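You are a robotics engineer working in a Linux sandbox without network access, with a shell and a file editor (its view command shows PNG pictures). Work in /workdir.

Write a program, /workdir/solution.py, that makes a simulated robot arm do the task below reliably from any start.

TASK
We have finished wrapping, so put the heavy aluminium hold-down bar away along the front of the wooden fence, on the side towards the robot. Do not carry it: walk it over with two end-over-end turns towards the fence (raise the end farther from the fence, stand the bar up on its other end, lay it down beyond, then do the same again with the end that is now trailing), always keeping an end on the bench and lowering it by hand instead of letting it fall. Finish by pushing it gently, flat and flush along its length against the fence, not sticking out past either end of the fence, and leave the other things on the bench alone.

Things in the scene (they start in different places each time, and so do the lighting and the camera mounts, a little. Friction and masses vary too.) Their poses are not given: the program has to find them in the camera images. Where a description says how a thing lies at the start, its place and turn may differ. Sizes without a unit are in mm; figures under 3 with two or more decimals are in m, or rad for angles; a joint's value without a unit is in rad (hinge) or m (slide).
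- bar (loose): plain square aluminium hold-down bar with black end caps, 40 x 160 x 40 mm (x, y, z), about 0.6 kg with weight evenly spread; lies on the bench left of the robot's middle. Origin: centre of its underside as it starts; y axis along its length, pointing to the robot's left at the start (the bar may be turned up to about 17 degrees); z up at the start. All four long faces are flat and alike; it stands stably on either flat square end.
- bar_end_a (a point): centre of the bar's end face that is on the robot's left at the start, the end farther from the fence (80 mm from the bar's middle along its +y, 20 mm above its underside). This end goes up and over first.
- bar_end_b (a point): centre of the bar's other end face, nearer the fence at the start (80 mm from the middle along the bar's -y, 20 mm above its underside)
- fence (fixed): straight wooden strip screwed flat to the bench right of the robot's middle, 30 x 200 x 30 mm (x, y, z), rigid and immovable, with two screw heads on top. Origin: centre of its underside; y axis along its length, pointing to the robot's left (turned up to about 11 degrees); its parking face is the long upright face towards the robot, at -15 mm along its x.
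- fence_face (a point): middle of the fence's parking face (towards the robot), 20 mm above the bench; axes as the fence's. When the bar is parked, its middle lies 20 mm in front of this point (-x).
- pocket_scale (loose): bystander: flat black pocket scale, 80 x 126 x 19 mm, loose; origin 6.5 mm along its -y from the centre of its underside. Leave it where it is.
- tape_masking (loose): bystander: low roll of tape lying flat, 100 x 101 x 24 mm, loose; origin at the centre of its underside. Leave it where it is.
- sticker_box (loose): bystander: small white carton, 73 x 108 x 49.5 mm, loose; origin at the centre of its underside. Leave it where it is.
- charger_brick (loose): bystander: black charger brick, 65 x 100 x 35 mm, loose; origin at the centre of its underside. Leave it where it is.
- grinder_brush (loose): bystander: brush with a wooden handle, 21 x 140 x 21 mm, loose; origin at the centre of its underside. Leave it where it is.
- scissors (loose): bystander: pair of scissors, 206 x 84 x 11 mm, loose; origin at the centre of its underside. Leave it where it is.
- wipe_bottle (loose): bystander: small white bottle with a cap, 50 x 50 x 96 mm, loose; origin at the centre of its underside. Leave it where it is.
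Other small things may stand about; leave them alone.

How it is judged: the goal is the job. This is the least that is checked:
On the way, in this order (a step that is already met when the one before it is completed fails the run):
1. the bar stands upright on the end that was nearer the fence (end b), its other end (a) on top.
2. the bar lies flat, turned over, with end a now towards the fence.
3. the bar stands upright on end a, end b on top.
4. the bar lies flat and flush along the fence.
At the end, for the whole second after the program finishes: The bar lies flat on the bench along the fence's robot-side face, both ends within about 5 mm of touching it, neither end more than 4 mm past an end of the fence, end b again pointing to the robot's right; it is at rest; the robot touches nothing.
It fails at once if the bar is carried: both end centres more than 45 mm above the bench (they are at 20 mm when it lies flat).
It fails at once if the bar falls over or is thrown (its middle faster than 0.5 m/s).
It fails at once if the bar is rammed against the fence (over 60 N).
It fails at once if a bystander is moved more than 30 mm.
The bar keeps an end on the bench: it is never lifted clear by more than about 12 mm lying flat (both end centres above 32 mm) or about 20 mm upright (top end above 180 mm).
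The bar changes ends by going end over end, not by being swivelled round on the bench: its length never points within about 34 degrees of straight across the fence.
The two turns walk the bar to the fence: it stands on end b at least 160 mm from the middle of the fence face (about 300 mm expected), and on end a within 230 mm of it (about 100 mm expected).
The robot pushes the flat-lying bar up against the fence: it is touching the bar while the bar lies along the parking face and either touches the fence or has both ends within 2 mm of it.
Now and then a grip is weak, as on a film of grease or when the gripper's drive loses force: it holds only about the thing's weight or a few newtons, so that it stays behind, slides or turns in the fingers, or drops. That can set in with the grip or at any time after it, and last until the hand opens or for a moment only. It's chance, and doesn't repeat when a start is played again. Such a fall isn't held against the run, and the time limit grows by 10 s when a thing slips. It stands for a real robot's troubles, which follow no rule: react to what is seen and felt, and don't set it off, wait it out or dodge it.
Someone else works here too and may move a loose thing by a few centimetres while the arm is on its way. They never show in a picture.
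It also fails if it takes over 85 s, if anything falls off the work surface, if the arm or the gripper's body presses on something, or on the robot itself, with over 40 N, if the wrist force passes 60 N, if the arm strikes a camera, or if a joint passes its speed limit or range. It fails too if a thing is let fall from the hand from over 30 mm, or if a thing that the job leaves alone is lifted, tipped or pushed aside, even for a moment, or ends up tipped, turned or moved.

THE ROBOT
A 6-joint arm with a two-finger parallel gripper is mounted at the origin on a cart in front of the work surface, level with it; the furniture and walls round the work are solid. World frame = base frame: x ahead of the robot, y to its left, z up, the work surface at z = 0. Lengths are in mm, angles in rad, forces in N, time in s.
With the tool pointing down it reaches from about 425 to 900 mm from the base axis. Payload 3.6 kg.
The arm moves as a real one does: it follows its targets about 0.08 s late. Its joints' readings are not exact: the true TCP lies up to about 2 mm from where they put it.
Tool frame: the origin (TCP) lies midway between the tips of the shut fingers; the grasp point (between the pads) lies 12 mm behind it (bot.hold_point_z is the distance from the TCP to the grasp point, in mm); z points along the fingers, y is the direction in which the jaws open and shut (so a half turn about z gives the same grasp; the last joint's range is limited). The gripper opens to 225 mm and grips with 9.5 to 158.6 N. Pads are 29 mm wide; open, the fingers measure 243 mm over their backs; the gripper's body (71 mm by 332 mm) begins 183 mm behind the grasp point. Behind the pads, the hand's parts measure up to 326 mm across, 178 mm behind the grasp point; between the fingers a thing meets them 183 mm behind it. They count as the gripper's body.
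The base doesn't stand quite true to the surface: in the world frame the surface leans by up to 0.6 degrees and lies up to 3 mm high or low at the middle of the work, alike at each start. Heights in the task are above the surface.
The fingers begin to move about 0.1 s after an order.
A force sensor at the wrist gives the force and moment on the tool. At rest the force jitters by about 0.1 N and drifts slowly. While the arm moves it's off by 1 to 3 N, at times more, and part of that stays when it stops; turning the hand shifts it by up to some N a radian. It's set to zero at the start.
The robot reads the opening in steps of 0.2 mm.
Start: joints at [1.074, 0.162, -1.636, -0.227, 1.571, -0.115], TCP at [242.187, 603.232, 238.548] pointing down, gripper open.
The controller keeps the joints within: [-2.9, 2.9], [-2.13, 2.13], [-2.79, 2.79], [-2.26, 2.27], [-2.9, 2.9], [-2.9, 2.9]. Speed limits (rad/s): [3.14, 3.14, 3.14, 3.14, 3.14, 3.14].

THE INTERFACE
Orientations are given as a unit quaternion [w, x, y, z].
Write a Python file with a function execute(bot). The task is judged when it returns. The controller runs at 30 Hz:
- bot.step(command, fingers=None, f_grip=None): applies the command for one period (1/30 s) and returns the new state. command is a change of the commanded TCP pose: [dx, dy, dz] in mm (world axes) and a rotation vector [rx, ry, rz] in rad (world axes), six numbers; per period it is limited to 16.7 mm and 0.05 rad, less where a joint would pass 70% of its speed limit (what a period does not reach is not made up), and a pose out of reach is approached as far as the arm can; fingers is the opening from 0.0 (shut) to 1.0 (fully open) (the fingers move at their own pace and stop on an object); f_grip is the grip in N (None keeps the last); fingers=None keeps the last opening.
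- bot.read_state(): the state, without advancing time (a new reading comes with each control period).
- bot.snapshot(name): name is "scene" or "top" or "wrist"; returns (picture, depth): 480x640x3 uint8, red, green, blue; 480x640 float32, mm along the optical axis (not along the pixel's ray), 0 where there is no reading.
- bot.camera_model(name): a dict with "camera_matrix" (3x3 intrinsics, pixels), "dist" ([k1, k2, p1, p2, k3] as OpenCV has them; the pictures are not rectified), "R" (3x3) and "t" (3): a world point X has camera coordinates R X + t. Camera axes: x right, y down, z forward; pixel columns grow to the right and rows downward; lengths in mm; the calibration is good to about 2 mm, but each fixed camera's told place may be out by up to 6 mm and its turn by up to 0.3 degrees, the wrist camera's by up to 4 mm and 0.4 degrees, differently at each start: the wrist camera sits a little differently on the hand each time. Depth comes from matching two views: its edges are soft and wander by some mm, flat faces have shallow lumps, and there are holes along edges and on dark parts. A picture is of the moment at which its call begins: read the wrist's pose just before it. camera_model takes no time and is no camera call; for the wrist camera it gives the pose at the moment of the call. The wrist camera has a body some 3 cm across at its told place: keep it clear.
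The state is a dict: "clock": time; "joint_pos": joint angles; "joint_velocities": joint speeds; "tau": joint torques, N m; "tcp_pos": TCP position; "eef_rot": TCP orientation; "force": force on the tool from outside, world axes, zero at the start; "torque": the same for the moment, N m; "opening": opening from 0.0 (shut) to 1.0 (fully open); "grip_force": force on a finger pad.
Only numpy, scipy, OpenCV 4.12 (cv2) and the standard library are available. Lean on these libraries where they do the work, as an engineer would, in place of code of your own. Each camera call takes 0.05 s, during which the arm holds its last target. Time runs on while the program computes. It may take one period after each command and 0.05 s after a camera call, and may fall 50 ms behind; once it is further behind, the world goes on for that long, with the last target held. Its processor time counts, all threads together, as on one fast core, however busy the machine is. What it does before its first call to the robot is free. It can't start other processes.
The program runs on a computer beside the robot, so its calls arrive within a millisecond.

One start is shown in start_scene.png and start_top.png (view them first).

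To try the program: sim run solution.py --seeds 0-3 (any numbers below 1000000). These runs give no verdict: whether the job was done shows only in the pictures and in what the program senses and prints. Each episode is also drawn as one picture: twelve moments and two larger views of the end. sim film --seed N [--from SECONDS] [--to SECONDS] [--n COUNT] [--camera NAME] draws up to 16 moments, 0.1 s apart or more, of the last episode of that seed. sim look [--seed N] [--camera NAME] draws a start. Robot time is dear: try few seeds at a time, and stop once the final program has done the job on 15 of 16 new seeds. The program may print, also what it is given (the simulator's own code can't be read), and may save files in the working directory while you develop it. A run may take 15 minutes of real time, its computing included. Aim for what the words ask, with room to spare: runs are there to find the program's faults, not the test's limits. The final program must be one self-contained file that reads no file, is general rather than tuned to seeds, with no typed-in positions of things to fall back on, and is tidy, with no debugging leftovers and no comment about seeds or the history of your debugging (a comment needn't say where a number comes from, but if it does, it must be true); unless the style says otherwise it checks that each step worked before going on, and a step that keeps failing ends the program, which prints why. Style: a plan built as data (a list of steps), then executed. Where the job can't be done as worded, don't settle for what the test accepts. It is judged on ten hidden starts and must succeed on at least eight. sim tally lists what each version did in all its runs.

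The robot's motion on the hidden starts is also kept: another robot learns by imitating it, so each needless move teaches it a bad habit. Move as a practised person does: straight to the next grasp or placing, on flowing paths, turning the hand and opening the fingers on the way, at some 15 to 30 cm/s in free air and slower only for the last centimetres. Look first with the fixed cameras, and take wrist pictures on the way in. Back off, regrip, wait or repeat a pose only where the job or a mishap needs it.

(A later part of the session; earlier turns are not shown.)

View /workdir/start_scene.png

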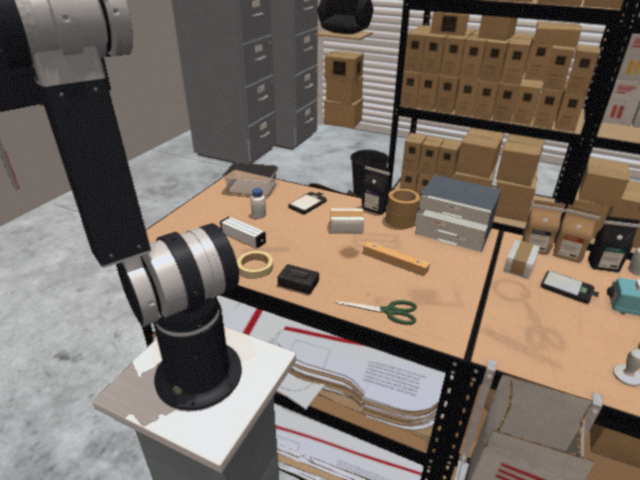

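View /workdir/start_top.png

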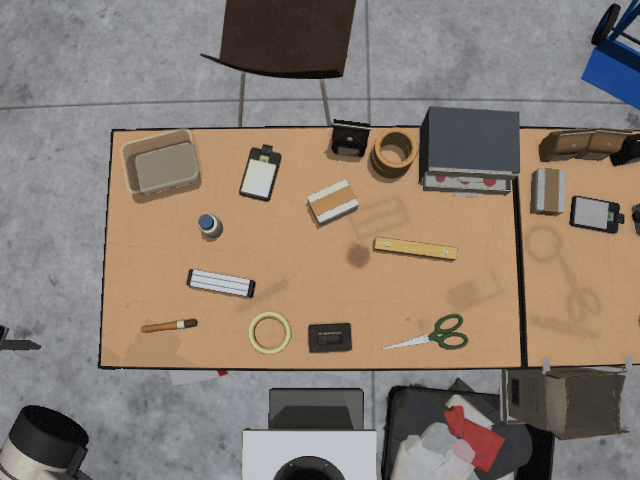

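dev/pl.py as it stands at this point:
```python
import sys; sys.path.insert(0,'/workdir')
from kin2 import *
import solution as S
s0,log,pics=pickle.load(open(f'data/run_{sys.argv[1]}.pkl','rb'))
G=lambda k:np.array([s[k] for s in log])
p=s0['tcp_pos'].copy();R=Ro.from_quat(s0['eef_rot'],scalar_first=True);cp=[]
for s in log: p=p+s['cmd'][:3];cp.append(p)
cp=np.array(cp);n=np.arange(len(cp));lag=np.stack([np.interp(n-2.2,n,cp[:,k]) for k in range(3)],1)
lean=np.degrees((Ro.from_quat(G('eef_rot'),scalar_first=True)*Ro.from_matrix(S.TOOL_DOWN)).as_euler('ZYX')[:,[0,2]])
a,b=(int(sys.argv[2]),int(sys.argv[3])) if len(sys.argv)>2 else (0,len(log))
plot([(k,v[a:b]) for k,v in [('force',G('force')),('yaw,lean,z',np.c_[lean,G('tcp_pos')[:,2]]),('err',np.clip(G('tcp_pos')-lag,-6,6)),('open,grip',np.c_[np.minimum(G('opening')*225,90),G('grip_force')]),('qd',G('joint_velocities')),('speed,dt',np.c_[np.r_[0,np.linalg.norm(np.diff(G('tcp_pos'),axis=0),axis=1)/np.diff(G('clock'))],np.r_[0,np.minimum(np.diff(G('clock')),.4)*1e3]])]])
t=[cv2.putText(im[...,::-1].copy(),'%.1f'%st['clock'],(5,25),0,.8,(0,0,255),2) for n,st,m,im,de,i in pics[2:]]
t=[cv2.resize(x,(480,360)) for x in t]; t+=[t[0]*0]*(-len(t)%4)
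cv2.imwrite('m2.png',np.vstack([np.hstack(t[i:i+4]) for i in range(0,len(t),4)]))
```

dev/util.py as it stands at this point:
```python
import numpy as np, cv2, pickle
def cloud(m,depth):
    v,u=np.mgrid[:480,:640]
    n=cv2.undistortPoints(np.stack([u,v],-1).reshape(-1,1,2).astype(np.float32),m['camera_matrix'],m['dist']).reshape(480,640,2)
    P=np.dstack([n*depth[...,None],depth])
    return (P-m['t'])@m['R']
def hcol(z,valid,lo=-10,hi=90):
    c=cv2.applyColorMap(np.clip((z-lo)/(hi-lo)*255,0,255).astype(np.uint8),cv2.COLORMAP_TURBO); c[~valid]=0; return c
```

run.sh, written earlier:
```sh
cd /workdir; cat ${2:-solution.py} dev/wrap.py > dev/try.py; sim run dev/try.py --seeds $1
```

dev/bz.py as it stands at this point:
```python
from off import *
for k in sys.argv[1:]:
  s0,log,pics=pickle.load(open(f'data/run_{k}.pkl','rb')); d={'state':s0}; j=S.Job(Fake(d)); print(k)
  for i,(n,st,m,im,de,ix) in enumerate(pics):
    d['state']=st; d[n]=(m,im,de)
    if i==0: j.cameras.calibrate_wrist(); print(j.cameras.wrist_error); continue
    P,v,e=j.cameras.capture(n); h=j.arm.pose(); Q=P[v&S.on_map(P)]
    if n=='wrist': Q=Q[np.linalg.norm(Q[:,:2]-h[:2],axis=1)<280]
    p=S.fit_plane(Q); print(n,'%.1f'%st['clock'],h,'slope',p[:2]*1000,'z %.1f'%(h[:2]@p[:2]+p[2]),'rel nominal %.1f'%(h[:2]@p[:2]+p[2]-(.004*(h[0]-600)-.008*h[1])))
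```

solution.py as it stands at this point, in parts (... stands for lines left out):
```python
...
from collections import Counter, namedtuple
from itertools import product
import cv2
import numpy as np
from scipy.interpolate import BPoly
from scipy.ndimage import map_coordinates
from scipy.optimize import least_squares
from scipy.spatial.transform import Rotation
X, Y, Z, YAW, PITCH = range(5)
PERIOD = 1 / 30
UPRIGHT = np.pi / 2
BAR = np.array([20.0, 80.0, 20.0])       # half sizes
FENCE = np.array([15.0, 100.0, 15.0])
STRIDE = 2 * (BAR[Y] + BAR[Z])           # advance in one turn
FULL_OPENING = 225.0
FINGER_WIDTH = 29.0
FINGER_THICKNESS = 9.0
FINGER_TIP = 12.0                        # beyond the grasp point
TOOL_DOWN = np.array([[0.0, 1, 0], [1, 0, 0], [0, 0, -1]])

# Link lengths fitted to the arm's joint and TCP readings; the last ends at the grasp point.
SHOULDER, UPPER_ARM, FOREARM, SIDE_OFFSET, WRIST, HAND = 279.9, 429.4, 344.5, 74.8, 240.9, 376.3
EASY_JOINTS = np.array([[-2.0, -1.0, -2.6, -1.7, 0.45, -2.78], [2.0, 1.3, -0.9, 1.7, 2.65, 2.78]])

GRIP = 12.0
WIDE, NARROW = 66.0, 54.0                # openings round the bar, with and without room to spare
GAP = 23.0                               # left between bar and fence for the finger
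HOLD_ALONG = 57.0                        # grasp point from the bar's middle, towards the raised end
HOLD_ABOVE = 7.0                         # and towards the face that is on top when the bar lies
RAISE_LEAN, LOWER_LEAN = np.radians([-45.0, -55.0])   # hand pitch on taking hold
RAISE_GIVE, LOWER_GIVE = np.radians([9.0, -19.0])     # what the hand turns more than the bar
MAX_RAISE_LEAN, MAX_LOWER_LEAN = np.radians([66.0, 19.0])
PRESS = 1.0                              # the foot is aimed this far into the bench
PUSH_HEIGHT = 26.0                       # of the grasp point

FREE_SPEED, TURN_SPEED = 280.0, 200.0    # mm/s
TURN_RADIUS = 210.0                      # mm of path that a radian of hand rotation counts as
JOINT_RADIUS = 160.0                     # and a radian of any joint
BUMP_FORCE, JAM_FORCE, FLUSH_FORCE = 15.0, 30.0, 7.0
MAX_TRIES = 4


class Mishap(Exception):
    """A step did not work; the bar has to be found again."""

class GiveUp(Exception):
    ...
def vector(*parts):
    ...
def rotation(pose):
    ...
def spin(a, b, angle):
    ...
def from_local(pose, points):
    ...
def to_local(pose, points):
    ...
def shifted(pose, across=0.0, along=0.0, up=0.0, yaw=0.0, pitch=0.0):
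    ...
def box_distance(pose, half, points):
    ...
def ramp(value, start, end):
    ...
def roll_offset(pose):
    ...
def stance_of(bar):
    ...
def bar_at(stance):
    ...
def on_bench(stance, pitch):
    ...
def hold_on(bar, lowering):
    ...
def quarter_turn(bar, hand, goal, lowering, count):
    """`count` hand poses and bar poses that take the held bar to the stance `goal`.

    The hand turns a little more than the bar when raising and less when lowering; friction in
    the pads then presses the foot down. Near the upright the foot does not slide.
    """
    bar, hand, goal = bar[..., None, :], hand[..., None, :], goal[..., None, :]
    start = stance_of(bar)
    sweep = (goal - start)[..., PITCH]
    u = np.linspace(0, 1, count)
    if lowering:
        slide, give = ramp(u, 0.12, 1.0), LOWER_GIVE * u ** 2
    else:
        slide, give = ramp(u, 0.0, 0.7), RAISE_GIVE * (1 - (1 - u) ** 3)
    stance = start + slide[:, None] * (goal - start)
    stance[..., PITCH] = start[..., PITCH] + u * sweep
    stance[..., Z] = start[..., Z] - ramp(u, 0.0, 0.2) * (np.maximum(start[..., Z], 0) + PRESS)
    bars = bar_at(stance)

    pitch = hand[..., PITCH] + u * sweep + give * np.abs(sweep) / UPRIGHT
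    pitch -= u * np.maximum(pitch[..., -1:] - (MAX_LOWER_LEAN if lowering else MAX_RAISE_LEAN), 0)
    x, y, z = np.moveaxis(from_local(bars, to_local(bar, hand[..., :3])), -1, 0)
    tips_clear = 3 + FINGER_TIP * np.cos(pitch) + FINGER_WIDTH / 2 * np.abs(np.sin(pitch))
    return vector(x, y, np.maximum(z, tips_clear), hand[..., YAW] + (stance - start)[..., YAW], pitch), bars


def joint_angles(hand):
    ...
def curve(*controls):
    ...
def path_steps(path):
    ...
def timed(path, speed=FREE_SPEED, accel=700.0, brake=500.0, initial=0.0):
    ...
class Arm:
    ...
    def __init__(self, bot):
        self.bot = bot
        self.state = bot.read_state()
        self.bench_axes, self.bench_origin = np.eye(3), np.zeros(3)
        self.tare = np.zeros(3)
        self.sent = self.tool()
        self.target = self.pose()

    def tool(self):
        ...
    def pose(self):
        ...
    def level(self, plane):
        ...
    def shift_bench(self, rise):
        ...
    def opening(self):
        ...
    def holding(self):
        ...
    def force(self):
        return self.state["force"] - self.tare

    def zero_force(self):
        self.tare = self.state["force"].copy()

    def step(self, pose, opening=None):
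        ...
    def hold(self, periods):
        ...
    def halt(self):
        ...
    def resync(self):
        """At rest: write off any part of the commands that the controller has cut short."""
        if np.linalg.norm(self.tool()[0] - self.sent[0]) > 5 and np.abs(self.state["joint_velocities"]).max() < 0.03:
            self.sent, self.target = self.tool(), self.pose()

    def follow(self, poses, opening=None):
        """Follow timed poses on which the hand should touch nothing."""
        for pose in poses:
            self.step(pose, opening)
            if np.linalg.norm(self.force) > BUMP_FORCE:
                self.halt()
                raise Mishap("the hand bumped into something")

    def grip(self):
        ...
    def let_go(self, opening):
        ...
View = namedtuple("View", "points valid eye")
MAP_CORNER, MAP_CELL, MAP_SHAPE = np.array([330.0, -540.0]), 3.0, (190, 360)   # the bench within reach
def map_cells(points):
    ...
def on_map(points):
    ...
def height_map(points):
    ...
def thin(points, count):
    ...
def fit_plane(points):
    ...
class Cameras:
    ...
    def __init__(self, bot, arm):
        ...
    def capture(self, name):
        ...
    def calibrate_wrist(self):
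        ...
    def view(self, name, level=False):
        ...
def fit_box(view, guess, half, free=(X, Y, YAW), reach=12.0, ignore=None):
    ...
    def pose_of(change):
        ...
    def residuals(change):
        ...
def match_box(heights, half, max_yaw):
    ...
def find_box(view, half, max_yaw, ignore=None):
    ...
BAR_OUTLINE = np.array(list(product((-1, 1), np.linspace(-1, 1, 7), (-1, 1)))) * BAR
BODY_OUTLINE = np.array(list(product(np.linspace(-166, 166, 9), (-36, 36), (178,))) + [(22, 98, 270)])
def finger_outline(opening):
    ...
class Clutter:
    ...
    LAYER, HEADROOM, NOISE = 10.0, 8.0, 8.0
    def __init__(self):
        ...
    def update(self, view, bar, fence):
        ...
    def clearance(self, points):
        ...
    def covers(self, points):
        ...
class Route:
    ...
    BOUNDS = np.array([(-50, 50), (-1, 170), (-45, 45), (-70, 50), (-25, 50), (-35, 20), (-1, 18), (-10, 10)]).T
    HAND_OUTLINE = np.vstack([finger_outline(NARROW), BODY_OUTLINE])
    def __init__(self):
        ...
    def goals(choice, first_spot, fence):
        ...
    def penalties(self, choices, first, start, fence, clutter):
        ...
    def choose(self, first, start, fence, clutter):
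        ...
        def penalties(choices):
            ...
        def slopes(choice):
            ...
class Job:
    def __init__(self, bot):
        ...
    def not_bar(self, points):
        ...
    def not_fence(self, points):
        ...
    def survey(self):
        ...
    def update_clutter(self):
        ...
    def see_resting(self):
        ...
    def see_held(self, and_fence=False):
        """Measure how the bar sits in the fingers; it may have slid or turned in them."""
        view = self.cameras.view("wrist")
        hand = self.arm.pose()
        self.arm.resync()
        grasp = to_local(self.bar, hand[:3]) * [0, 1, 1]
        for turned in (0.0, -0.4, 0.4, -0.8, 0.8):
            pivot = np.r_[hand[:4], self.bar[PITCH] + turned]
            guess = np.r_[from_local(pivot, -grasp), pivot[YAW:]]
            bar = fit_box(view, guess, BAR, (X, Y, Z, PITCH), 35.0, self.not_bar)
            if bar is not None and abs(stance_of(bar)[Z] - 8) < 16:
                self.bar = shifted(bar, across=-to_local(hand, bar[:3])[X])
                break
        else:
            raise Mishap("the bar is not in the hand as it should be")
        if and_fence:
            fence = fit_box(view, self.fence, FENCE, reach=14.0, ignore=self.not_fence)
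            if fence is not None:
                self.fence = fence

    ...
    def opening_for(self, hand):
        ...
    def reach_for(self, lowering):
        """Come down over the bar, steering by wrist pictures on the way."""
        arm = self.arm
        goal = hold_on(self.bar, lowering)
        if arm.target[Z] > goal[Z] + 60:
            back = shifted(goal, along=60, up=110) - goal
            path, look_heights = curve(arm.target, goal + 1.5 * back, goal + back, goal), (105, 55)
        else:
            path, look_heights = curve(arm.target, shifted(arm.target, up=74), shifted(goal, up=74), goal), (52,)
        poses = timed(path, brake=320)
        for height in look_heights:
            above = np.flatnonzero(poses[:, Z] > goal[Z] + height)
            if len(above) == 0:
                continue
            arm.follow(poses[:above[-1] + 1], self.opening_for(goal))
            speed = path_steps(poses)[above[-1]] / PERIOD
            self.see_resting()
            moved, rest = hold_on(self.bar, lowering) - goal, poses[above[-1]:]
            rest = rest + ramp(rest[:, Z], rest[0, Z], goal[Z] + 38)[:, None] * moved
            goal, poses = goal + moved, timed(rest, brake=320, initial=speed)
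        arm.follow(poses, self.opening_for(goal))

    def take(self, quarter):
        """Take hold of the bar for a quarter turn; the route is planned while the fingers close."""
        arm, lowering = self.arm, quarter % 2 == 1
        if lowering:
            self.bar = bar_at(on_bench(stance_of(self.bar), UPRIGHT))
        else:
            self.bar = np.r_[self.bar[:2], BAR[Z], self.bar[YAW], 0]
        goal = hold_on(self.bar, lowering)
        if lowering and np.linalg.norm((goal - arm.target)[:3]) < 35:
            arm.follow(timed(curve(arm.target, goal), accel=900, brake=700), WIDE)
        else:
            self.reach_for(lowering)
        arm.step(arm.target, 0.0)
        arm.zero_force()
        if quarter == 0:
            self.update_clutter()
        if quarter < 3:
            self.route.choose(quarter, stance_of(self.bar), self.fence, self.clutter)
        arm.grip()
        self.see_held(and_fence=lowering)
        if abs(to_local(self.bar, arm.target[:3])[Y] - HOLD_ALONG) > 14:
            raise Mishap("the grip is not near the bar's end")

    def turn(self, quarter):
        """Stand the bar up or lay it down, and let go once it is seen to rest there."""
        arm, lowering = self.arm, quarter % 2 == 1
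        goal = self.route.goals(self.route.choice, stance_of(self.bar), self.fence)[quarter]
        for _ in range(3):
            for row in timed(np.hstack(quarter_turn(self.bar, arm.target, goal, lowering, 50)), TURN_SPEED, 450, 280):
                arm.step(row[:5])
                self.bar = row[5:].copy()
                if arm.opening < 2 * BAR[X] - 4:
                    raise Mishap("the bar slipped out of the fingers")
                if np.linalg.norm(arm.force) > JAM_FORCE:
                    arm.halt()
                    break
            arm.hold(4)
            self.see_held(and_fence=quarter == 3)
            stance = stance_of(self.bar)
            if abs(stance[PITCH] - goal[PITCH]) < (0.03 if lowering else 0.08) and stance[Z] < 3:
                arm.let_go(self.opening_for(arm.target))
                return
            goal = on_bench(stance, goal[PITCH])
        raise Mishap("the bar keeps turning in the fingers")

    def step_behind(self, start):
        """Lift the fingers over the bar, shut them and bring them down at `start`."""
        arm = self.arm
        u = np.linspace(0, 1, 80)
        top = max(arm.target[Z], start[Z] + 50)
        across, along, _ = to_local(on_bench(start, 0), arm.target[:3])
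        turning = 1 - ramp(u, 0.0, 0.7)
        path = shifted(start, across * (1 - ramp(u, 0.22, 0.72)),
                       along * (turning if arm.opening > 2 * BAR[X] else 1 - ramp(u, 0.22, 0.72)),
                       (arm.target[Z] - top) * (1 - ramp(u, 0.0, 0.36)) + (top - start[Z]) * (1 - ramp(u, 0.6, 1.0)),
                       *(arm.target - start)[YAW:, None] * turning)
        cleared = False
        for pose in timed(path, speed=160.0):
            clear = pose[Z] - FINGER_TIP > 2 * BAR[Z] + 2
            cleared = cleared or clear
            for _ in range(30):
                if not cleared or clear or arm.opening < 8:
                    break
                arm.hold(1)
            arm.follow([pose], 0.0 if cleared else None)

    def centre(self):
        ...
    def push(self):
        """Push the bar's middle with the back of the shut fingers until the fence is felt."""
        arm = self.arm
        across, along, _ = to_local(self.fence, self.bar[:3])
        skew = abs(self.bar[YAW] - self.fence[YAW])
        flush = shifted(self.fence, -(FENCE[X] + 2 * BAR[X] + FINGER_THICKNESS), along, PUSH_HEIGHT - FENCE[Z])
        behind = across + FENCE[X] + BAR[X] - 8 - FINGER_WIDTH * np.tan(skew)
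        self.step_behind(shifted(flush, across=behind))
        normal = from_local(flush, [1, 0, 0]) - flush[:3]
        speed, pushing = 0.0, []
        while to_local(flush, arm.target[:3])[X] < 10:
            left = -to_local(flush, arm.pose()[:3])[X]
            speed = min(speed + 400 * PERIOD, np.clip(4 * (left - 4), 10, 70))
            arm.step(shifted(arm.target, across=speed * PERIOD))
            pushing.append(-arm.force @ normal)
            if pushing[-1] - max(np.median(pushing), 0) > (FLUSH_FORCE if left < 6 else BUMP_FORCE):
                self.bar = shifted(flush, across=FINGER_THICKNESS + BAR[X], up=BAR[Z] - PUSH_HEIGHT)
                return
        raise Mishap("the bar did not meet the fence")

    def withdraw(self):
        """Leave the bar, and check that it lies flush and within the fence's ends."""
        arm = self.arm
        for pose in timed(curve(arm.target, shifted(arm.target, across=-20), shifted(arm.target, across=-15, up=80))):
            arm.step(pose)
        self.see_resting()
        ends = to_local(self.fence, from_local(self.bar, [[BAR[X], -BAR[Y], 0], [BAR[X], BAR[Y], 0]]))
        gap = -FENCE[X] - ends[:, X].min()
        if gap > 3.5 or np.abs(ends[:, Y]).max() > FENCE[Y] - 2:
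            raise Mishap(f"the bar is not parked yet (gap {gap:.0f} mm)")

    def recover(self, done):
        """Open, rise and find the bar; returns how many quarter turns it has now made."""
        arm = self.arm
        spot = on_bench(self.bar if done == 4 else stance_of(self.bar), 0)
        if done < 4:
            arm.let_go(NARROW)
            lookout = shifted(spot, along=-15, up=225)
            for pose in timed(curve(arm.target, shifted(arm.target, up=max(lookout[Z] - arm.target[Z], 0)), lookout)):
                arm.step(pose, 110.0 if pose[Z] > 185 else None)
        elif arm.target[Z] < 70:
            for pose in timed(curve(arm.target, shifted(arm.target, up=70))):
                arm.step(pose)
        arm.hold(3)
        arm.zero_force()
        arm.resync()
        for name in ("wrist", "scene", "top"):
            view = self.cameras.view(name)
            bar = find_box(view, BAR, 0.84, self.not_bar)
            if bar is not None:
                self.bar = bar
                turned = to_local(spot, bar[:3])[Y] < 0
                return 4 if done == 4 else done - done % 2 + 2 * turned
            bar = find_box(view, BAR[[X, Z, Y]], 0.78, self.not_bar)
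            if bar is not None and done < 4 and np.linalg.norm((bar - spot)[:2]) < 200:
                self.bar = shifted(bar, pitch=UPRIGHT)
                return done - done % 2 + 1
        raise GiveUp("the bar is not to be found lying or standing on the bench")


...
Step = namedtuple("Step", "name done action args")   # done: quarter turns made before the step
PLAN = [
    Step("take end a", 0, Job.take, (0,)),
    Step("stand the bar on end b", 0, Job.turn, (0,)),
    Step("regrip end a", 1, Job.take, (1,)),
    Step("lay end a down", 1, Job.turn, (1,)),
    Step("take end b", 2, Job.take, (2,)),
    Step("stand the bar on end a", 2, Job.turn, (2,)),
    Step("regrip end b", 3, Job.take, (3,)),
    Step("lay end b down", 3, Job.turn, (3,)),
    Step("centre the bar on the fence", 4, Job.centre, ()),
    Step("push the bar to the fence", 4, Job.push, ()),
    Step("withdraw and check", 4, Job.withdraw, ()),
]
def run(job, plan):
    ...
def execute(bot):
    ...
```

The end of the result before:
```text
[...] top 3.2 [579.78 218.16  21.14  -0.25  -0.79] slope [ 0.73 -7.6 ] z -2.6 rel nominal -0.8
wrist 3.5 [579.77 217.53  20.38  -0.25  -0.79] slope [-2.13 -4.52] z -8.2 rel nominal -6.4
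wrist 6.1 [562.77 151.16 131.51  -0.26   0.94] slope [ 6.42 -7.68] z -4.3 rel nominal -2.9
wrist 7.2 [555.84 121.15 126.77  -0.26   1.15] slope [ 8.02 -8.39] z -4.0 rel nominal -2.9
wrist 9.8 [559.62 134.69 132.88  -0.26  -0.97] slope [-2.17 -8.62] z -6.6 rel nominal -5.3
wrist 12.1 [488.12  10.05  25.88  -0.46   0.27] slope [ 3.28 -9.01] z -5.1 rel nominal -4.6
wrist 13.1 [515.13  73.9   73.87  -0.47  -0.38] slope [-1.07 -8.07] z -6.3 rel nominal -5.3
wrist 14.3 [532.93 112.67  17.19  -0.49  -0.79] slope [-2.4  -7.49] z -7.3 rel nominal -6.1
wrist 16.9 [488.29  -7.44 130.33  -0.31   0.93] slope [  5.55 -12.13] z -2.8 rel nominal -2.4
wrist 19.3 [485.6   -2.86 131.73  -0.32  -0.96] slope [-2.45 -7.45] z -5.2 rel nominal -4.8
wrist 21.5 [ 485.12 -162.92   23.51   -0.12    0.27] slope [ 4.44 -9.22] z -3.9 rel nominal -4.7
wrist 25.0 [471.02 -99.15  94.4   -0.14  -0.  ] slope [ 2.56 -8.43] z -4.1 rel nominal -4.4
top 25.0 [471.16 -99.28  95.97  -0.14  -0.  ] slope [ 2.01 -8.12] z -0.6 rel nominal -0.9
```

```bash
cd /workdir; python3 - <<'E'
s=open('solution.py').read()
def rep(a,b):
    global s
    assert s.count(a)==1,a
    s=s.replace(a,b)
rep("GRIP = 12.0","GRIP = 16.0")
rep("PRESS = 1.0                              # the foot is aimed this far into the bench\n","PRESS = 1.0                              # N with which the hand leans on the bar as it turns\n")
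rep("15.0, 30.0, 7.0","15.0, 30.0, 6.0")
rep("RAISE_GIVE * (1 - (1 - u) ** 3)","RAISE_GIVE * (1 + u - (1 - u) ** 5) / 2")
rep("    stance[..., Z] = start[..., Z] - ramp(u, 0.0, 0.2) * (np.maximum(start[..., Z], 0) + PRESS)\n","    stance[..., Z] = start[..., Z] - ramp(u, 0.0, 0.3) * np.maximum(start[..., Z] - 1, 0)\n")
rep("        self.tare = np.zeros(3)\n","")
rep('''self.state["force"] - self.tare

    def zero_force(self):
        self.tare = self.state["force"].copy()
''','''self.state["force"]
''')
rep('''        """At rest: write off any part of the commands that the controller has cut short."""
        if np.linalg.norm(self.tool()[0] - self.sent[0]) > 5 and np.abs(self.state["joint_velocities"]).max() < 0.03:
''','''        """At rest in free air: write off any part of the commands that the controller has cut short."""
        if np.linalg.norm(self.tool()[0] - self.sent[0]) > 5:
''')
rep('''            self.step(pose, opening)
            if np.linalg.norm(self.force) > BUMP_FORCE:
''','''            before = np.linalg.norm(self.force)
            self.step(pose, opening)
            now = np.linalg.norm(self.force)
            if min(before, now) > BUMP_FORCE or now > JAM_FORCE:
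''')
rep("        self.arm.resync()\n        grasp","        grasp")
rep("        arm.step(arm.target, 0.0)\n        arm.zero_force()\n","        arm.step(arm.target, 0.0)\n")
rep("        arm.hold(3)\n        arm.zero_force()\n","        arm.hold(5)\n")
rep("""            path, look_heights = curve(arm.target, shifted(arm.target, up=74), shifted(goal, up=74), goal), (52,)
        poses = timed(path, brake=320)""","""            path = curve(arm.target, shifted(arm.target, up=65), shifted(goal, up=80), shifted(goal, up=55), goal)
            look_heights = (48,)
        poses = timed(path, brake=280)""")
rep("            path, look_heights = curve(arm.target, goal + 1.5 * back, goal + back, goal), (105, 55)","            path = curve(arm.target, goal + 1.5 * back, goal + back, goal)\n            look_heights = (100, 50)")
rep("timed(rest, brake=320","timed(rest, brake=280")
a=s.index("    def turn(self, quarter):"); b=s.index("            self.see_held(and_fence=quarter == 3)")
s=s[:a]+'''    def roll(self, goal, lowering):
        """Guide the held bar to the stance `goal`, trimming the hand's height by the force felt."""
        arm = self.arm
        hand = arm.pose()
        offset = arm.target - hand
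        rows = timed(np.hstack(quarter_turn(self.bar, hand, goal, lowering, 50)), TURN_SPEED, 450, 260)
        trim = 0.0
        for row in [*rows, *[rows[-1]] * 4]:
            excess = arm.force[Z] - PRESS
            steepness = np.sin(self.bar[PITCH]) ** 2    # a shallow bar turns in the fingers instead of pressing
            trim = np.clip(trim + min(excess * (0.035 if excess > 0 else 0.02 * steepness), 0.6), -4, 10)
            arm.step(shifted(row[:5] + offset, up=trim))
            self.bar = row[5:].copy()
            if arm.opening < 2 * BAR[X] - 4:
                raise Mishap("the bar slipped out of the fingers")
            if np.linalg.norm(arm.force) > JAM_FORCE:
                arm.halt()
                arm.hold(4)
                return

    def turn(self, quarter):
        """Stand the bar up or lay it down, and let go once it is seen to rest there."""
        arm, lowering = self.arm, quarter % 2 == 1
        goal = self.route.goals(self.route.choice, stance_of(self.bar), self.fence)[quarter]
        for _ in range(3):
            self.roll(goal, lowering)
'''+s[b:]
rep("""            clear = pose[Z] - FINGER_TIP > 2 * BAR[Z] + 2
            cleared = cleared or clear
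""","""            clear = pose[Z] - FINGER_TIP > 2 * BAR[Z] - 2    # the fingers answer late
            cleared = cleared or clear
""")
rep("arm.opening < 8:","arm.opening < 18:")
rep("np.clip(4 * (left - 4), 10, 70)","np.clip(4 * (left - 2.5), 8, 70)")
rep("                self.bar = shifted(flush, across=FINGER","                arm.step(shifted(arm.target, across=-1.5))\n                self.bar = shifted(flush, across=FINGER")
open('solution.py','w').write(s)
E
sh dev/run.sh 4,7,15;  python3 dev/pl.py 13186
```

View /workdir/m.png

```text
seed 4: ran (26.47 s, 0.47 s of it while the program computed)
  peaks (forces smoothed over 0.04 s; joint_speed as a share of its limit): {'wrist_N': 25.46, 'joint_speed': 0.55}
  printed:
    2.3 rest moved [ 1.37 -1.28  0.02] 
    2.6 rest moved [-0.35  0.09  0.  ] 
    3.4 update_clutter None [565.   161.72  -0.25   0.  ] [ 546.03 -106.08   -0.13] [-1.94  1.68  0.  ]
    3.7 held pitch 0.0 foot 0.7 dist 169 grasp 58,8 dev [ 0. -0.  1.] fz 2.8 
    6.3 held pitch 85.1 foot -0.8 dist 249 grasp 58,7 dev [-2. -5. -0.] fz 7.9 
    7.1 held pitch 89.9 foot -0.6 dist 249 grasp 58,8 dev [-1.  0.  0.] fz -2.8 
    9.6 held pitch 89.9 foot -0.3 dist 249 grasp 60,-9 dev [-1. -2. -0.] fz -3.2 [ 547.06 -109.37   -0.13]
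    11.8 held pitch 179.2 foot -0.1 dist 270 grasp 59,-10 dev [ 1. -1.  1.] fz -2.8 
    13.1 rest moved [-2.75 -0.73 -0.  ] 
    14.2 held pitch 0.3 foot -0.1 dist 101 grasp 58,8 dev [ 0. -0.  0.] fz 3.1 
    14.4 held pitch 0.1 foot 0.5 dist 100 grasp 58,7 dev [ 0. -0.  0.] fz 15.1 
    17.1 held pitch 90.4 foot -1.2 dist 105 grasp 58,7 dev [-2.  3. -2.] fz -10.1 
    19.5 held pitch 89.9 foot -0.4 dist 104 grasp 60,-10 dev [-1. -3. -0.] fz -0.8 [ 547.82 -110.35   -0.13]
    21.7 held pitch 178.9 foot -0.1 dist 108 grasp 61,-10 dev [-0.  1.  2.] fz -3.8 [ 550.53 -108.73   -0.13]
    25.1 rest moved [-0.51 -2.87 -0.  ] [ -0.46 -84.56   0.17  75.44]
    The bar is parked along the fence.
    log 13186 t=25.1
seed 7: ran (26.36 s, 0.41 s of it while the program computed)
  peaks (forces smoothed over 0.04 s; joint_speed as a share of its limit): {'wrist_N': 20.27, 'joint_speed': 0.55}
  printed:
    1.9 rest moved [-1.54 -4.11 -0.03] 
    2.2 rest moved [-2.61  0.04  0.01] 
    3.0 update_clutter None [551.55 313.69  -0.16   0.  ] [ 656.41 -277.76    0.13] [2.94 3.87 0.  ]
    3.3 held pitch 0.4 foot -0.1 dist 506 grasp 57,7 dev [0. 0. 0.] fz -3.2 
    6.0 held pitch 89.1 foot 0.6 dist 492 grasp 57,7 dev [-1. -1.  1.] fz 10.7 
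    8.5 held pitch 89.5 foot 0.6 dist 492 grasp 59,-6 dev [1. 0. 1.] fz -0.6 [ 655.57 -278.58    0.12]
    11.2 held pitch 179.8 foot 0.2 dist 355 grasp 62,-5 dev [ 1.  3. -0.] fz 5.3 
    12.5 rest moved [-1.39 -0.72  0.01] 
    13.5 held pitch 0.3 foot 0.2 dist 160 grasp 57,7 dev [1. 0. 1.] fz -1.5 
    16.2 held pitch 85.2 foot 1.4 dist 144 grasp 57,7 dev [-2. -3.  3.] fz -6.4 
    16.9 held pitch 90.6 foot 0.3 dist 143 grasp 57,7 dev [ 1. -1. -1.] fz -2.9 
    19.5 held pitch 89.6 foot 0.4 dist 145 grasp 58,-6 dev [0. 1. 1.] fz -5.1 [ 656.36 -279.22    0.13]
    21.6 held pitch 179.2 foot 0.1 dist 111 grasp 59,-6 dev [-0.  2.  1.] fz -3.4 [ 656.87 -278.51    0.13]
    25.0 rest moved [ 0.48 -2.05 -0.01] [ -0.26 -80.05   0.68  79.95]
    The bar is parked along the fence.
    log 37415 t=25.0
seed 15: ran (30.19 s, 0.39 s of it while the program computed)
  peaks (forces smoothed over 0.04 s; joint_speed as a share of its limit): {'wrist_N': 21.71, 'joint_speed': 0.54}
  printed:
    1.7 rest moved [ 0.53 -1.79 -0.04] 
    2.0 rest moved [-1.    1.17  0.  ] 
    2.8 update_clutter None [454.79 254.52  -0.3    0.  ] [ 498.18 -172.     -0.07] [0.76 2.99 0.  ]
    3.2 held pitch 0.5 foot -0.0 dist 335 grasp 57,6 dev [0. 0. 1.] fz -3.0 
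    5.8 held pitch 87.1 foot 0.8 dist 332 grasp 57,6 dev [-3. -3.  2.] fz -1.5 
    8.2 held pitch 89.3 foot 0.9 dist 334 grasp 59,-4 dev [1. 2. 1.] fz 4.6 [ 497.62 -172.9    -0.07]
    10.5 held pitch 179.4 foot 0.2 dist 338 grasp 60,-4 dev [1. 1. 0.] fz -0.2 
    11.8 rest moved [-4.85  2.21 -0.06] 
    12.8 held pitch 0.5 foot -0.1 dist 146 grasp 57,7 dev [1. 0. 1.] fz 0.4 
    15.5 held pitch 87.1 foot 1.9 dist 136 grasp 57,7 dev [-4. -1.  3.] fz -3.2 
    17.9 held pitch 89.5 foot 0.5 dist 137 grasp 58,-4 dev [1. 2. 1.] fz -4.5 [ 498.83 -172.47   -0.07]
    20.2 held pitch 179.9 foot 0.4 dist 101 grasp 64,-3 dev [ 2.  6. -0.] fz 3.2 [ 501.48 -173.18   -0.07]
    23.5 rest moved [-0.71  2.78  0.04] [  2.11 -79.15  -3.94  80.73]
    withdraw and check: the bar is not parked yet (gap 4 mm)
    23.7 recover 4 [ 466.21 -175.8    -0.07    0.  ] [ 501.48 -173.18   -0.07] [0.76 2.99 0.  ]
    26.1 rest moved [-0.73  5.74  0.03] [  1.26 -78.76  -3.52  81.17]
    withdraw and check: the bar is not parked yet (gap 4 mm)
    26.3 recover 4 [ 466.19 -175.52   -0.07    0.  ] [ 501.48 -173.18   -0.07] [0.76 2.99 0.  ]
    28.8 rest moved [-0.85  4.19  0.03] [  0.87 -80.15  -3.18  79.8 ]
    The bar is parked along the fence.
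    log 11484 t=28.8
seed 4 drawn, picture: /workdir/pics/film_26_4.png
seed 7 drawn, picture: /workdir/pics/film_26_7.png
seed 15 drawn, picture: /workdir/pics/film_26_15.png
3 run
```

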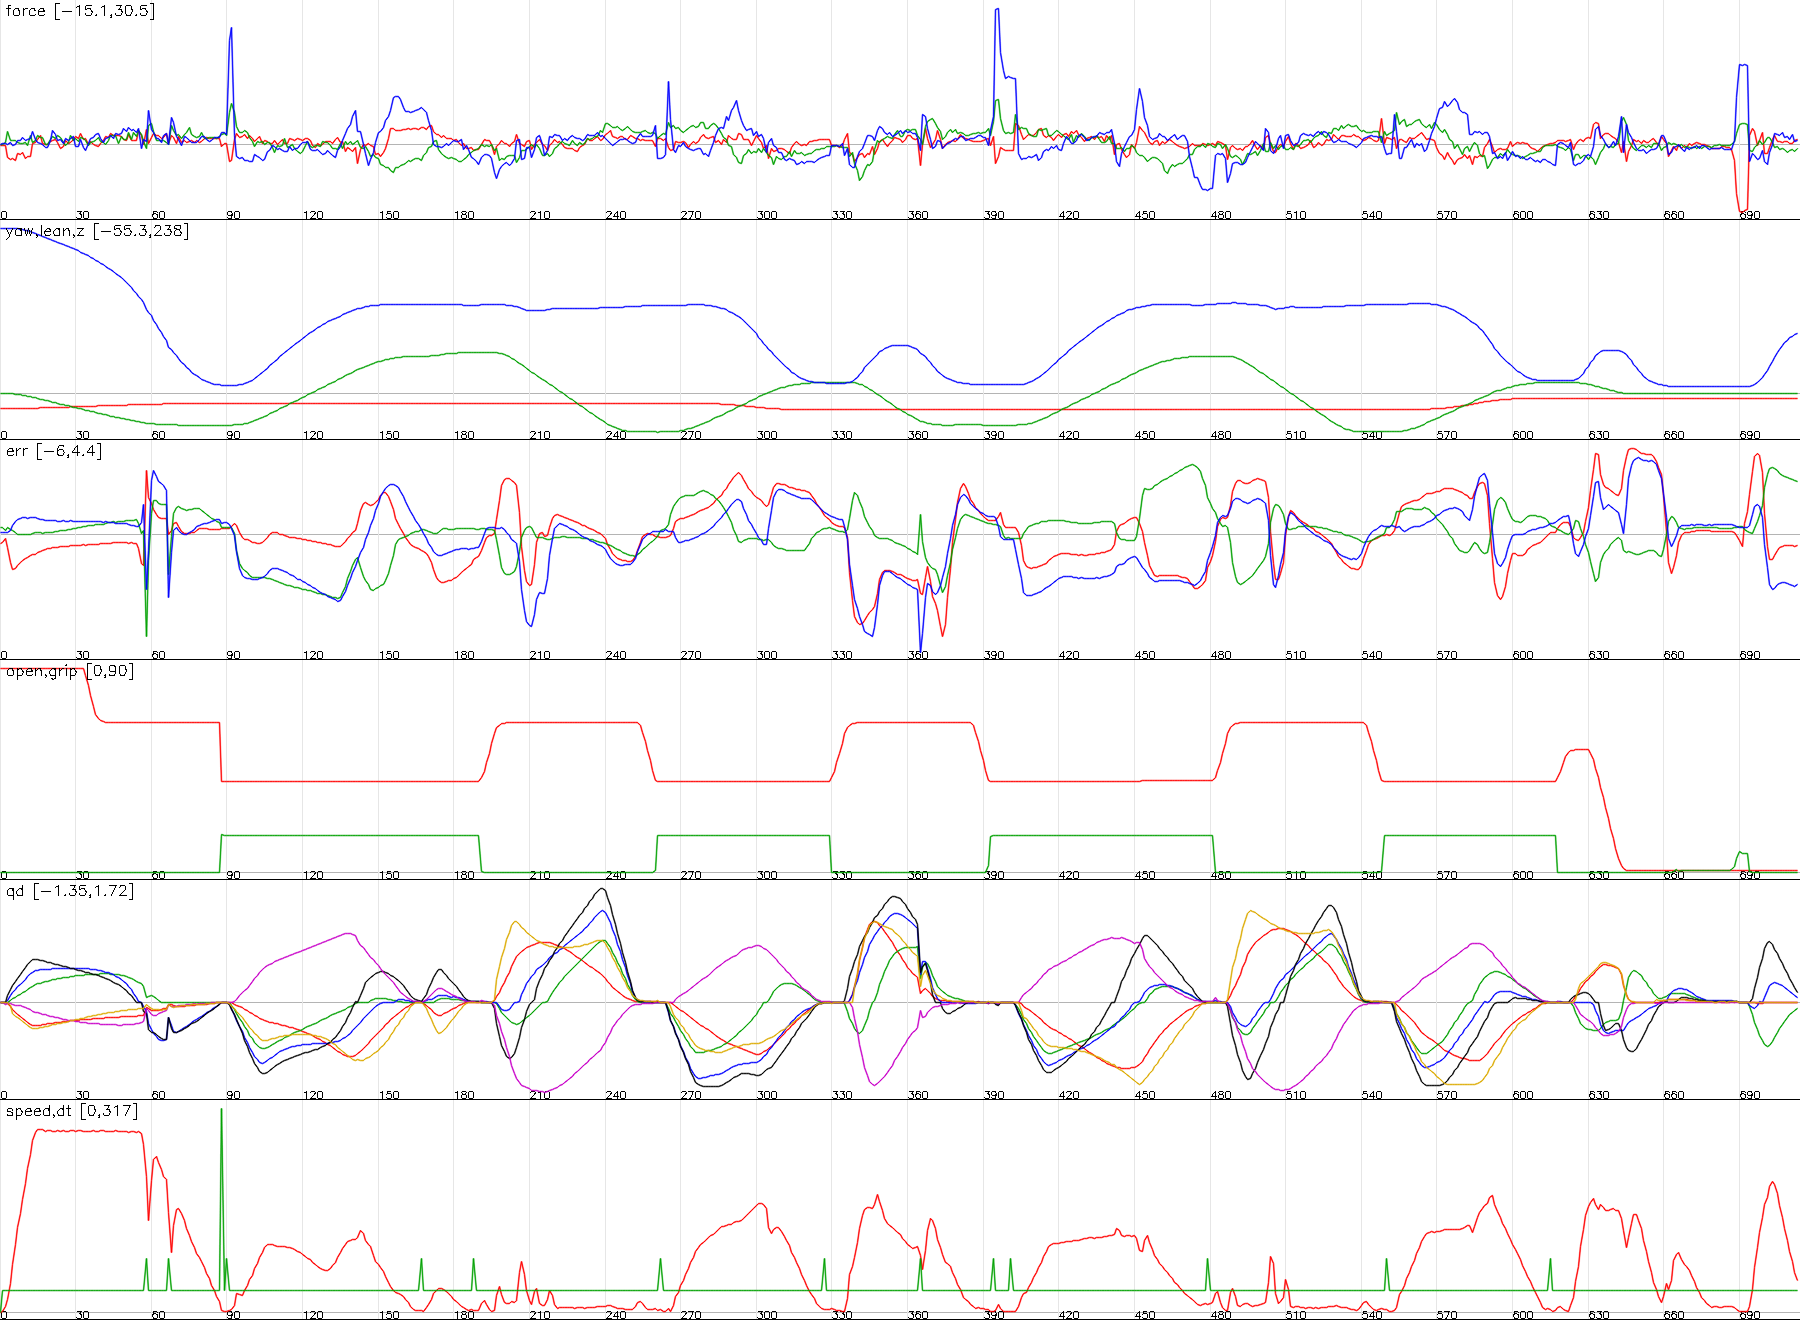

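```bash
cd /workdir; cat > dev/fin.py <<'E'
from util import *
import sys
t=[]
for k in sys.argv[1:]:
    s0,log,pics=pickle.load(open(f'data/run_{k}.pkl','rb'))
    im=[p for p in pics if p[0]=='wrist'][-1][3][120:370,240:440,::-1]
    a=pics[1][3].astype(int); b=pics[-1][3].astype(int)
    d=np.clip(np.abs(a-b)*3,0,255).astype(np.uint8)[100:380,100:520,::-1]
    t.append(np.vstack([cv2.putText(cv2.resize(im,(420,525),interpolation=cv2.INTER_CUBIC),k,(5,20),0,.7,(0,0,255),2),d]))
t+=[t[0]*0]*(-len(t)%4)
cv2.imwrite('m.png',np.vstack([np.hstack(t[i:i+4]) for i in range(0,len(t),4)]))
E
python3 dev/fin.py 11484 13186 37415 12178
```

View /workdir/m.png

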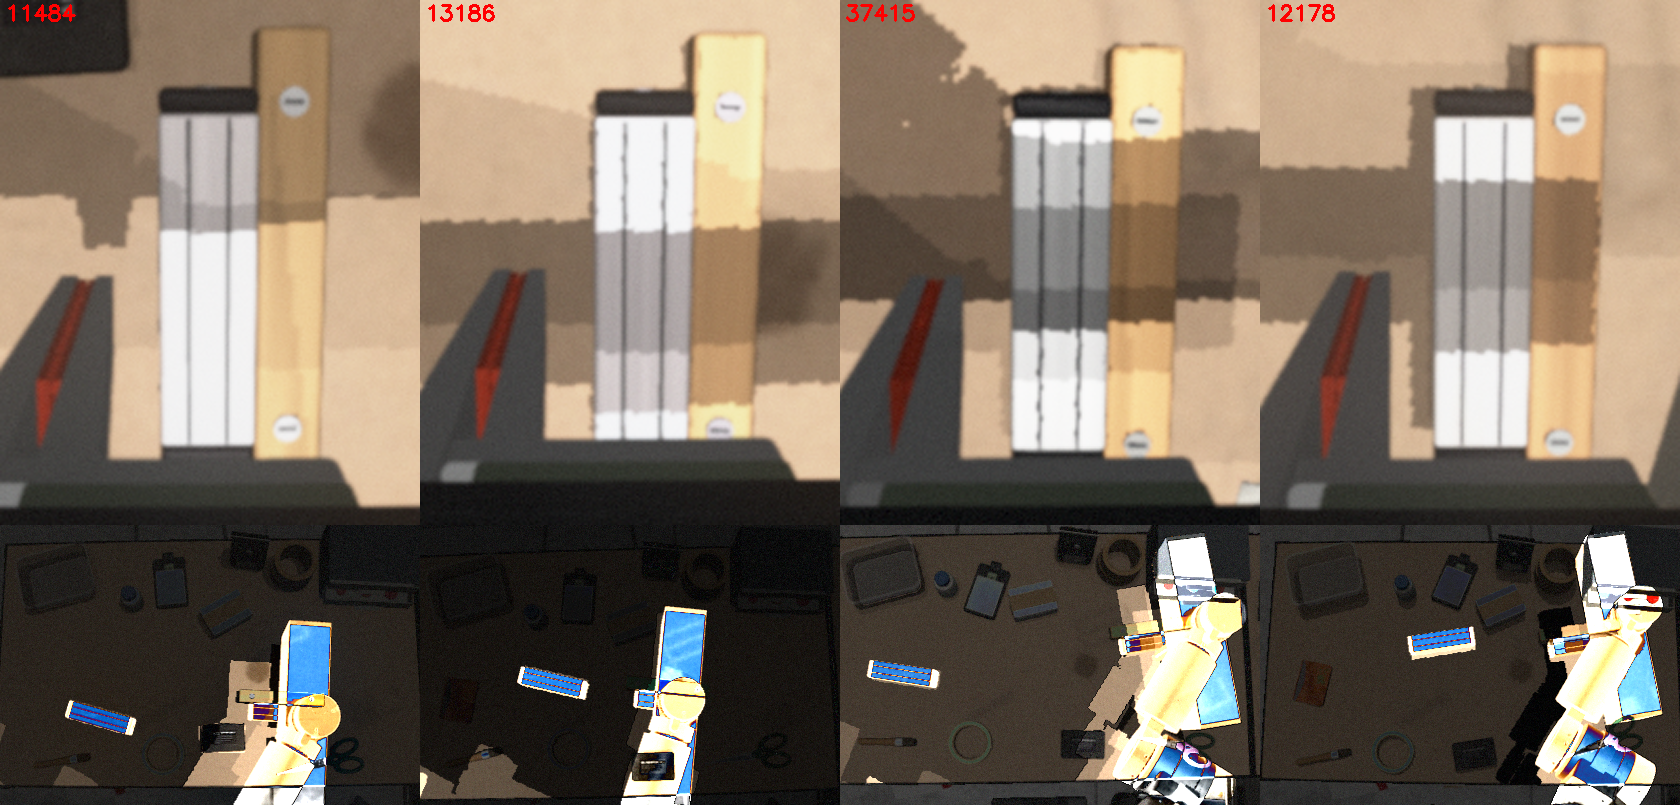

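```bash
cd /workdir; python3 - <<'E'
s=open('solution.py').read()
def rep(a,b):
    global s
    assert s.count(a)==1,a
    s=s.replace(a,b)
rep('''        gap = -FENCE[X] - ends[:, X].min()
        if gap > 3.5 or np.abs(ends[:, Y]).max() > FENCE[Y] - 2:
''','''        gap, skew = -FENCE[X] - ends[:, X].mean(), abs(self.bar[YAW] - self.fence[YAW])
        if gap > 2.5 or skew > 0.07 or np.abs(ends[:, Y]).max() > FENCE[Y] - 2:
''')
rep('''        trim = 0.0
        for row in [*rows, *[rows[-1]] * 4]:
''','''        rows[:, Z] += 1.2 * (1 - ramp(np.arange(len(rows)), 4, 14))    # the arm dips as it sets off
        trim = 0.0
        for row in [*rows, *[rows[-1]] * 4]:
            before = np.linalg.norm(arm.force)
''')
rep('''            if np.linalg.norm(arm.force) > JAM_FORCE:
''','''            if (before + np.linalg.norm(arm.force)) / 2 > JAM_FORCE:
''')
rep('''        for _ in range(3):
            self.roll(goal, lowering)
''','''        aim = shifted(goal, pitch=0 if lowering else RAISE_LAG)
        for _ in range(3):
            self.roll(aim, lowering)
''')
rep("            goal = on_bench(stance, goal[PITCH])\n","            aim = on_bench(stance, goal[PITCH])\n")
rep("(0.03 if lowering else 0.08)","(0.035 if lowering else 0.09)")
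rep("MAX_RAISE_LEAN, MAX","RAISE_LAG = np.radians(2.5)              # by which the bar trails the hand on reaching the upright\nMAX_RAISE_LEAN, MAX")
rep("np.radians([9.0, -19.0])","np.radians([8.0, -19.0])")
open('solution.py','w').write(s)
E
sh dev/run.sh 0,1,2,5,6,8
```

```text
seed 0: ran (26.37 s, 0.75 s of it while the program computed)
  peaks (forces smoothed over 0.04 s; joint_speed as a share of its limit): {'wrist_N': 15.52, 'joint_speed': 0.53}
  printed:
    2.6 rest moved [-5.41 -1.4   0.02] 
    3.0 rest moved [-0.66  0.02 -0.01] 
    3.7 update_clutter None [572.26 135.69  -0.3    0.  ] [ 602.12 -248.91    0.08] [6.25 1.42 0.  ]
    4.1 held pitch 0.3 foot 0.0 dist 294 grasp 57,6 dev [ 0. -0.  0.] fz -4.4 
    6.8 held pitch 92.3 foot 1.4 dist 296 grasp 57,6 dev [-2. -0.  1.] fz -0.1 
    9.2 held pitch 89.8 foot 0.5 dist 299 grasp 59,-6 dev [0. 1. 1.] fz -9.7 [ 603.04 -250.23    0.09]
    11.4 held pitch 179.9 foot 0.3 dist 297 grasp 59,-6 dev [ 1.  1. -0.] fz 5.4 
    12.8 rest moved [-3.47  0.65 -0.01] 
    13.8 held pitch 0.2 foot 0.4 dist 113 grasp 58,7 dev [ 1. -0.  1.] fz -4.6 
    16.5 held pitch 88.2 foot 3.5 dist 104 grasp 58,7 dev [-1. -3.  3.] fz 0.0 
    17.0 held pitch 90.2 foot 2.4 dist 103 grasp 57,7 dev [ 1. -1.  1.] fz 0.3 
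    19.5 held pitch 89.9 foot 0.7 dist 105 grasp 58,-5 dev [-0.  2.  1.] fz -6.1 [ 605.25 -250.19    0.1 ]
    21.6 held pitch 179.5 foot 0.2 dist 109 grasp 57,-5 dev [0. 0. 0.] fz -0.1 [ 606.11 -249.78    0.1 ]
    25.0 rest moved [ 0.06 -0.94 -0.01] [ -0.69 -80.91   0.62  79.08]
    The bar is parked along the fence.
    log 11540 t=25.0
seed 1: ran (25.26 s, 0.46 s of it while the program computed)
  peaks (forces smoothed over 0.04 s; joint_speed as a share of its limit): {'wrist_N': 17.66, 'joint_speed': 0.5}
  printed:
    2.2 rest moved [ 3.09 -7.43 -0.02] 
    2.6 rest moved [-0.68 -0.13 -0.  ] 
    3.3 update_clutter None [562.83 177.55   0.29   0.  ] [ 600.8  -214.6    -0.04] [-2.82  5.    0.  ]
    3.7 held pitch 0.1 foot 0.8 dist 296 grasp 57,7 dev [0. 0. 1.] fz 2.8 
    6.4 held pitch 86.4 foot 0.2 dist 285 grasp 57,7 dev [-0. -6. -0.] fz -9.9 
    8.8 held pitch 88.9 foot 0.2 dist 286 grasp 59,-4 dev [-1.  2.  1.] fz -0.2 [ 600.8  -214.6    -0.04]
    11.0 held pitch 179.3 foot 0.1 dist 295 grasp 60,-4 dev [1. 2. 1.] fz -2.6 
    12.3 rest moved [-2.21 -1.77  0.  ] 
    13.3 held pitch 0.1 foot 0.4 dist 96 grasp 57,8 dev [1. 0. 0.] fz 0.9 
    16.0 held pitch 86.8 foot 0.5 dist 94 grasp 57,8 dev [-2. -5.  0.] fz -9.6 
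    18.4 held pitch 89.9 foot 0.5 dist 93 grasp 58,-7 dev [-0. -0.  1.] fz -1.6 [ 600.62 -214.01   -0.05]
    20.5 held pitch 179.6 foot 0.1 dist 108 grasp 58,-7 dev [0. 0. 0.] fz -2.6 [ 601.67 -212.52   -0.03]
    23.9 rest moved [-0.21 -1.3   0.  ] [ -0.16 -81.9   -0.18  78.1 ]
    The bar is parked along the fence.
    log 16894 t=23.9
seed 2: ran (25.12 s, 0.38 s of it while the program computed)
  peaks (forces smoothed over 0.04 s; joint_speed as a share of its limit): {'wrist_N': 21.71, 'joint_speed': 0.51}; upsets: ['bar was moved 19 mm at 2.0 s']
  printed:
    2.1 rest moved [ 11.73 -11.15  -0.02] 
    2.5 rest moved [-1.03 -0.27 -0.01] 
    3.2 update_clutter None [519.26 205.23  -0.25   0.  ] [ 579.29 -161.64   -0.14] [6.88 5.12 0.  ]
    3.6 held pitch 0.3 foot 0.2 dist 277 grasp 57,7 dev [0. 0. 1.] fz 0.0 
    6.2 held pitch 85.1 foot 1.0 dist 285 grasp 57,7 dev [-5. -7.  1.] fz -5.7 
    8.7 held pitch 89.4 foot 0.7 dist 280 grasp 59,-7 dev [-0. -1.  1.] fz -1.6 [ 580.52 -158.34   -0.19]
    10.9 held pitch 179.5 foot 0.1 dist 295 grasp 59,-8 dev [-1.  0.  0.] fz -1.9 
    12.3 rest moved [-1.14 -1.53  0.  ] 
    13.3 held pitch 0.3 foot 0.2 dist 98 grasp 57,7 dev [1. 0. 1.] fz 1.0 
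    15.9 held pitch 87.1 foot 1.7 dist 98 grasp 57,7 dev [-2. -4.  2.] fz -5.3 
    18.4 held pitch 89.2 foot 0.6 dist 96 grasp 59,-8 dev [-0. -2.  1.] fz -1.4 [ 581.46 -158.38   -0.19]
    20.5 held pitch 179.8 foot 0.4 dist 108 grasp 59,-8 dev [0. 1. 0.] fz -1.3 [ 582.71 -156.45   -0.18]
    23.7 rest moved [-0.19 -1.86 -0.01] [ -0.49 -83.34   0.79  76.65]
    The bar is parked along the fence.
    log 5661 t=23.8
seed 5: ran (25.4 s, 0.67 s of it while the program computed)
  peaks (forces smoothed over 0.04 s; joint_speed as a share of its limit): {'wrist_N': 21.27, 'joint_speed': 0.54}
  printed:
    2.0 rest moved [-3.38 -5.6  -0.01] 
    2.3 rest moved [-0.74 -0.1  -0.  ] 
    3.1 update_clutter None [520.08 292.59  -0.13   0.  ] [ 576.97 -284.75   -0.17] [4.25 3.93 0.  ]
    3.5 held pitch 0.2 foot 0.3 dist 479 grasp 57,7 dev [0. 0. 1.] fz -3.5 
    6.2 held pitch 94.6 foot 0.7 dist 483 grasp 57,7 dev [-1.  2.  1.] fz 4.0 
    8.6 held pitch 89.7 foot 0.6 dist 481 grasp 59,-10 dev [-0. -3.  1.] fz -6.8 [ 583.52 -286.66   -0.2 ]
    11.2 held pitch 179.8 foot 0.3 dist 365 grasp 59,-9 dev [ 2.  1. -0.] fz 9.0 
    12.5 rest moved [-2.03 -1.71  0.01] 
    13.5 held pitch 0.1 foot 0.3 dist 169 grasp 58,7 dev [ 1. -0.  0.] fz -3.3 
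    16.2 held pitch 89.3 foot 2.4 dist 150 grasp 58,7 dev [-2. -2.  1.] fz -5.4 
    18.6 held pitch 90.0 foot 0.8 dist 145 grasp 58,-12 dev [-1. -5.  1.] fz -6.6 [ 584.8  -285.37   -0.18]
    20.8 held pitch 179.9 foot 0.4 dist 106 grasp 60,-12 dev [ 1.  1. -0.] fz 2.1 [ 586.8  -279.43   -0.19]
    24.0 rest moved [-1.16 -3.51  0.01] [  0.2  -87.52  -1.17  72.48]
    The bar is parked along the fence.
    log 14517 t=24.1
seed 6: ran (25.56 s, 0.51 s of it while the program computed)
  peaks (forces smoothed over 0.04 s; joint_speed as a share of its limit): {'wrist_N': 15.67, 'joint_speed': 0.49}
  printed:
    1.8 rest moved [-4.97  1.16 -0.07] 
    2.1 rest moved [1.33 0.75 0.02] 
    2.8 update_clutter None [477.38 249.03  -0.13   0.  ] [ 518.39 -149.62   -0.06] [ 2.73 -4.37  0.  ]
    3.3 held pitch 0.5 foot -0.3 dist 301 grasp 58,7 dev [ 0. -0.  0.] fz -3.0 
    6.0 held pitch 86.9 foot 3.3 dist 292 grasp 58,7 dev [-3. -6.  4.] fz -2.2 
    6.6 held pitch 90.2 foot 2.3 dist 292 grasp 58,7 dev [2. 0. 1.] fz -2.4 
    9.1 held pitch 90.0 foot 0.2 dist 298 grasp 59,-4 dev [0. 4. 0.] fz -7.4 [ 520.03 -152.04   -0.07]
    11.3 held pitch 179.9 foot 0.3 dist 299 grasp 61,-3 dev [1. 2. 0.] fz 7.5 
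    12.5 rest moved [-3.32  0.11 -0.05] 
    13.6 held pitch 0.5 foot -0.4 dist 103 grasp 57,7 dev [0. 1. 0.] fz -2.1 
    16.3 held pitch 85.1 foot 2.7 dist 91 grasp 57,7 dev [-2. -6.  4.] fz -2.6 
    18.7 held pitch 89.7 foot -0.3 dist 93 grasp 59,-3 dev [ 0.  3. -0.] fz -4.8 [ 520.37 -151.9    -0.07]
    20.8 held pitch 179.9 foot 0.2 dist 110 grasp 59,-3 dev [1. 0. 1.] fz 6.0 [ 521.72 -153.     -0.07]
    24.2 rest moved [-1.37  0.75  0.06] [  3.04 -75.26  -5.95  84.49]
    The bar is parked along the fence.
    log 45442 t=24.2
seed 8: ran (26.07 s, 0.82 s of it while the program computed)
  peaks (forces smoothed over 0.04 s; joint_speed as a share of its limit): {'wrist_N': 17.97, 'joint_speed': 0.55}; upsets: ['bar was moved 16 mm at 1.7 s']
  printed:
    1.7 rest moved [ 0.98  0.11 -0.02] 
    2.0 rest moved [ 9.29 12.85  0.03] 
    2.8 update_clutter None [471.7  257.31   0.17   0.  ] [ 596.09 -337.     -0.02] [-0.15 -0.4   0.  ]
    3.4 held pitch 0.5 foot -0.1 dist 504 grasp 58,7 dev [0. 0. 1.] fz 4.2 
    6.1 held pitch 86.6 foot 0.6 dist 506 grasp 57,7 dev [-2. -6.  1.] fz -9.9 
    8.5 held pitch 89.7 foot 0.7 dist 506 grasp 58,-6 dev [-0.  0.  1.] fz 1.6 [ 596.09 -337.     -0.02]
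    11.2 held pitch 179.7 foot 0.5 dist 345 grasp 60,-6 dev [-0.  2.  0.] fz -2.5 
    12.6 rest moved [-1.03 -0.87  0.01] 
    13.6 held pitch 0.4 foot -0.0 dist 145 grasp 57,7 dev [1. 0. 1.] fz 2.8 
    16.3 held pitch 90.4 foot 0.2 dist 132 grasp 57,7 dev [-1. -1. -0.] fz -10.0 
    18.8 held pitch 89.9 foot 1.1 dist 132 grasp 58,-7 dev [ 1. -0.  1.] fz 3.2 [ 598.5  -337.18   -0.05]
    20.9 held pitch 177.7 foot 0.3 dist 111 grasp 60,-7 dev [-0.  3.  3.] fz -3.4 [ 598.99 -337.24   -0.06]
    21.4 held pitch 179.4 foot 0.1 dist 110 grasp 60,-7 dev [ 0. -1.  1.] fz -2.4 [ 599.01 -337.05   -0.06]
    24.7 rest moved [-0.42 -2.37  0.  ] [ -0.05 -82.04  -0.51  77.96]
    The bar is parked along the fence.
    log 17156 t=24.7
seed 0 drawn, picture: /workdir/pics/film_32_0.png
seed 1 drawn, picture: /workdir/pics/film_32_1.png
seed 2 drawn, picture: /workdir/pics/film_32_2.png
seed 5 drawn, picture: /workdir/pics/film_32_5.png
seed 6 drawn, picture: /workdir/pics/film_32_6.png
seed 8 drawn, picture: /workdir/pics/film_32_8.png
6 run
```

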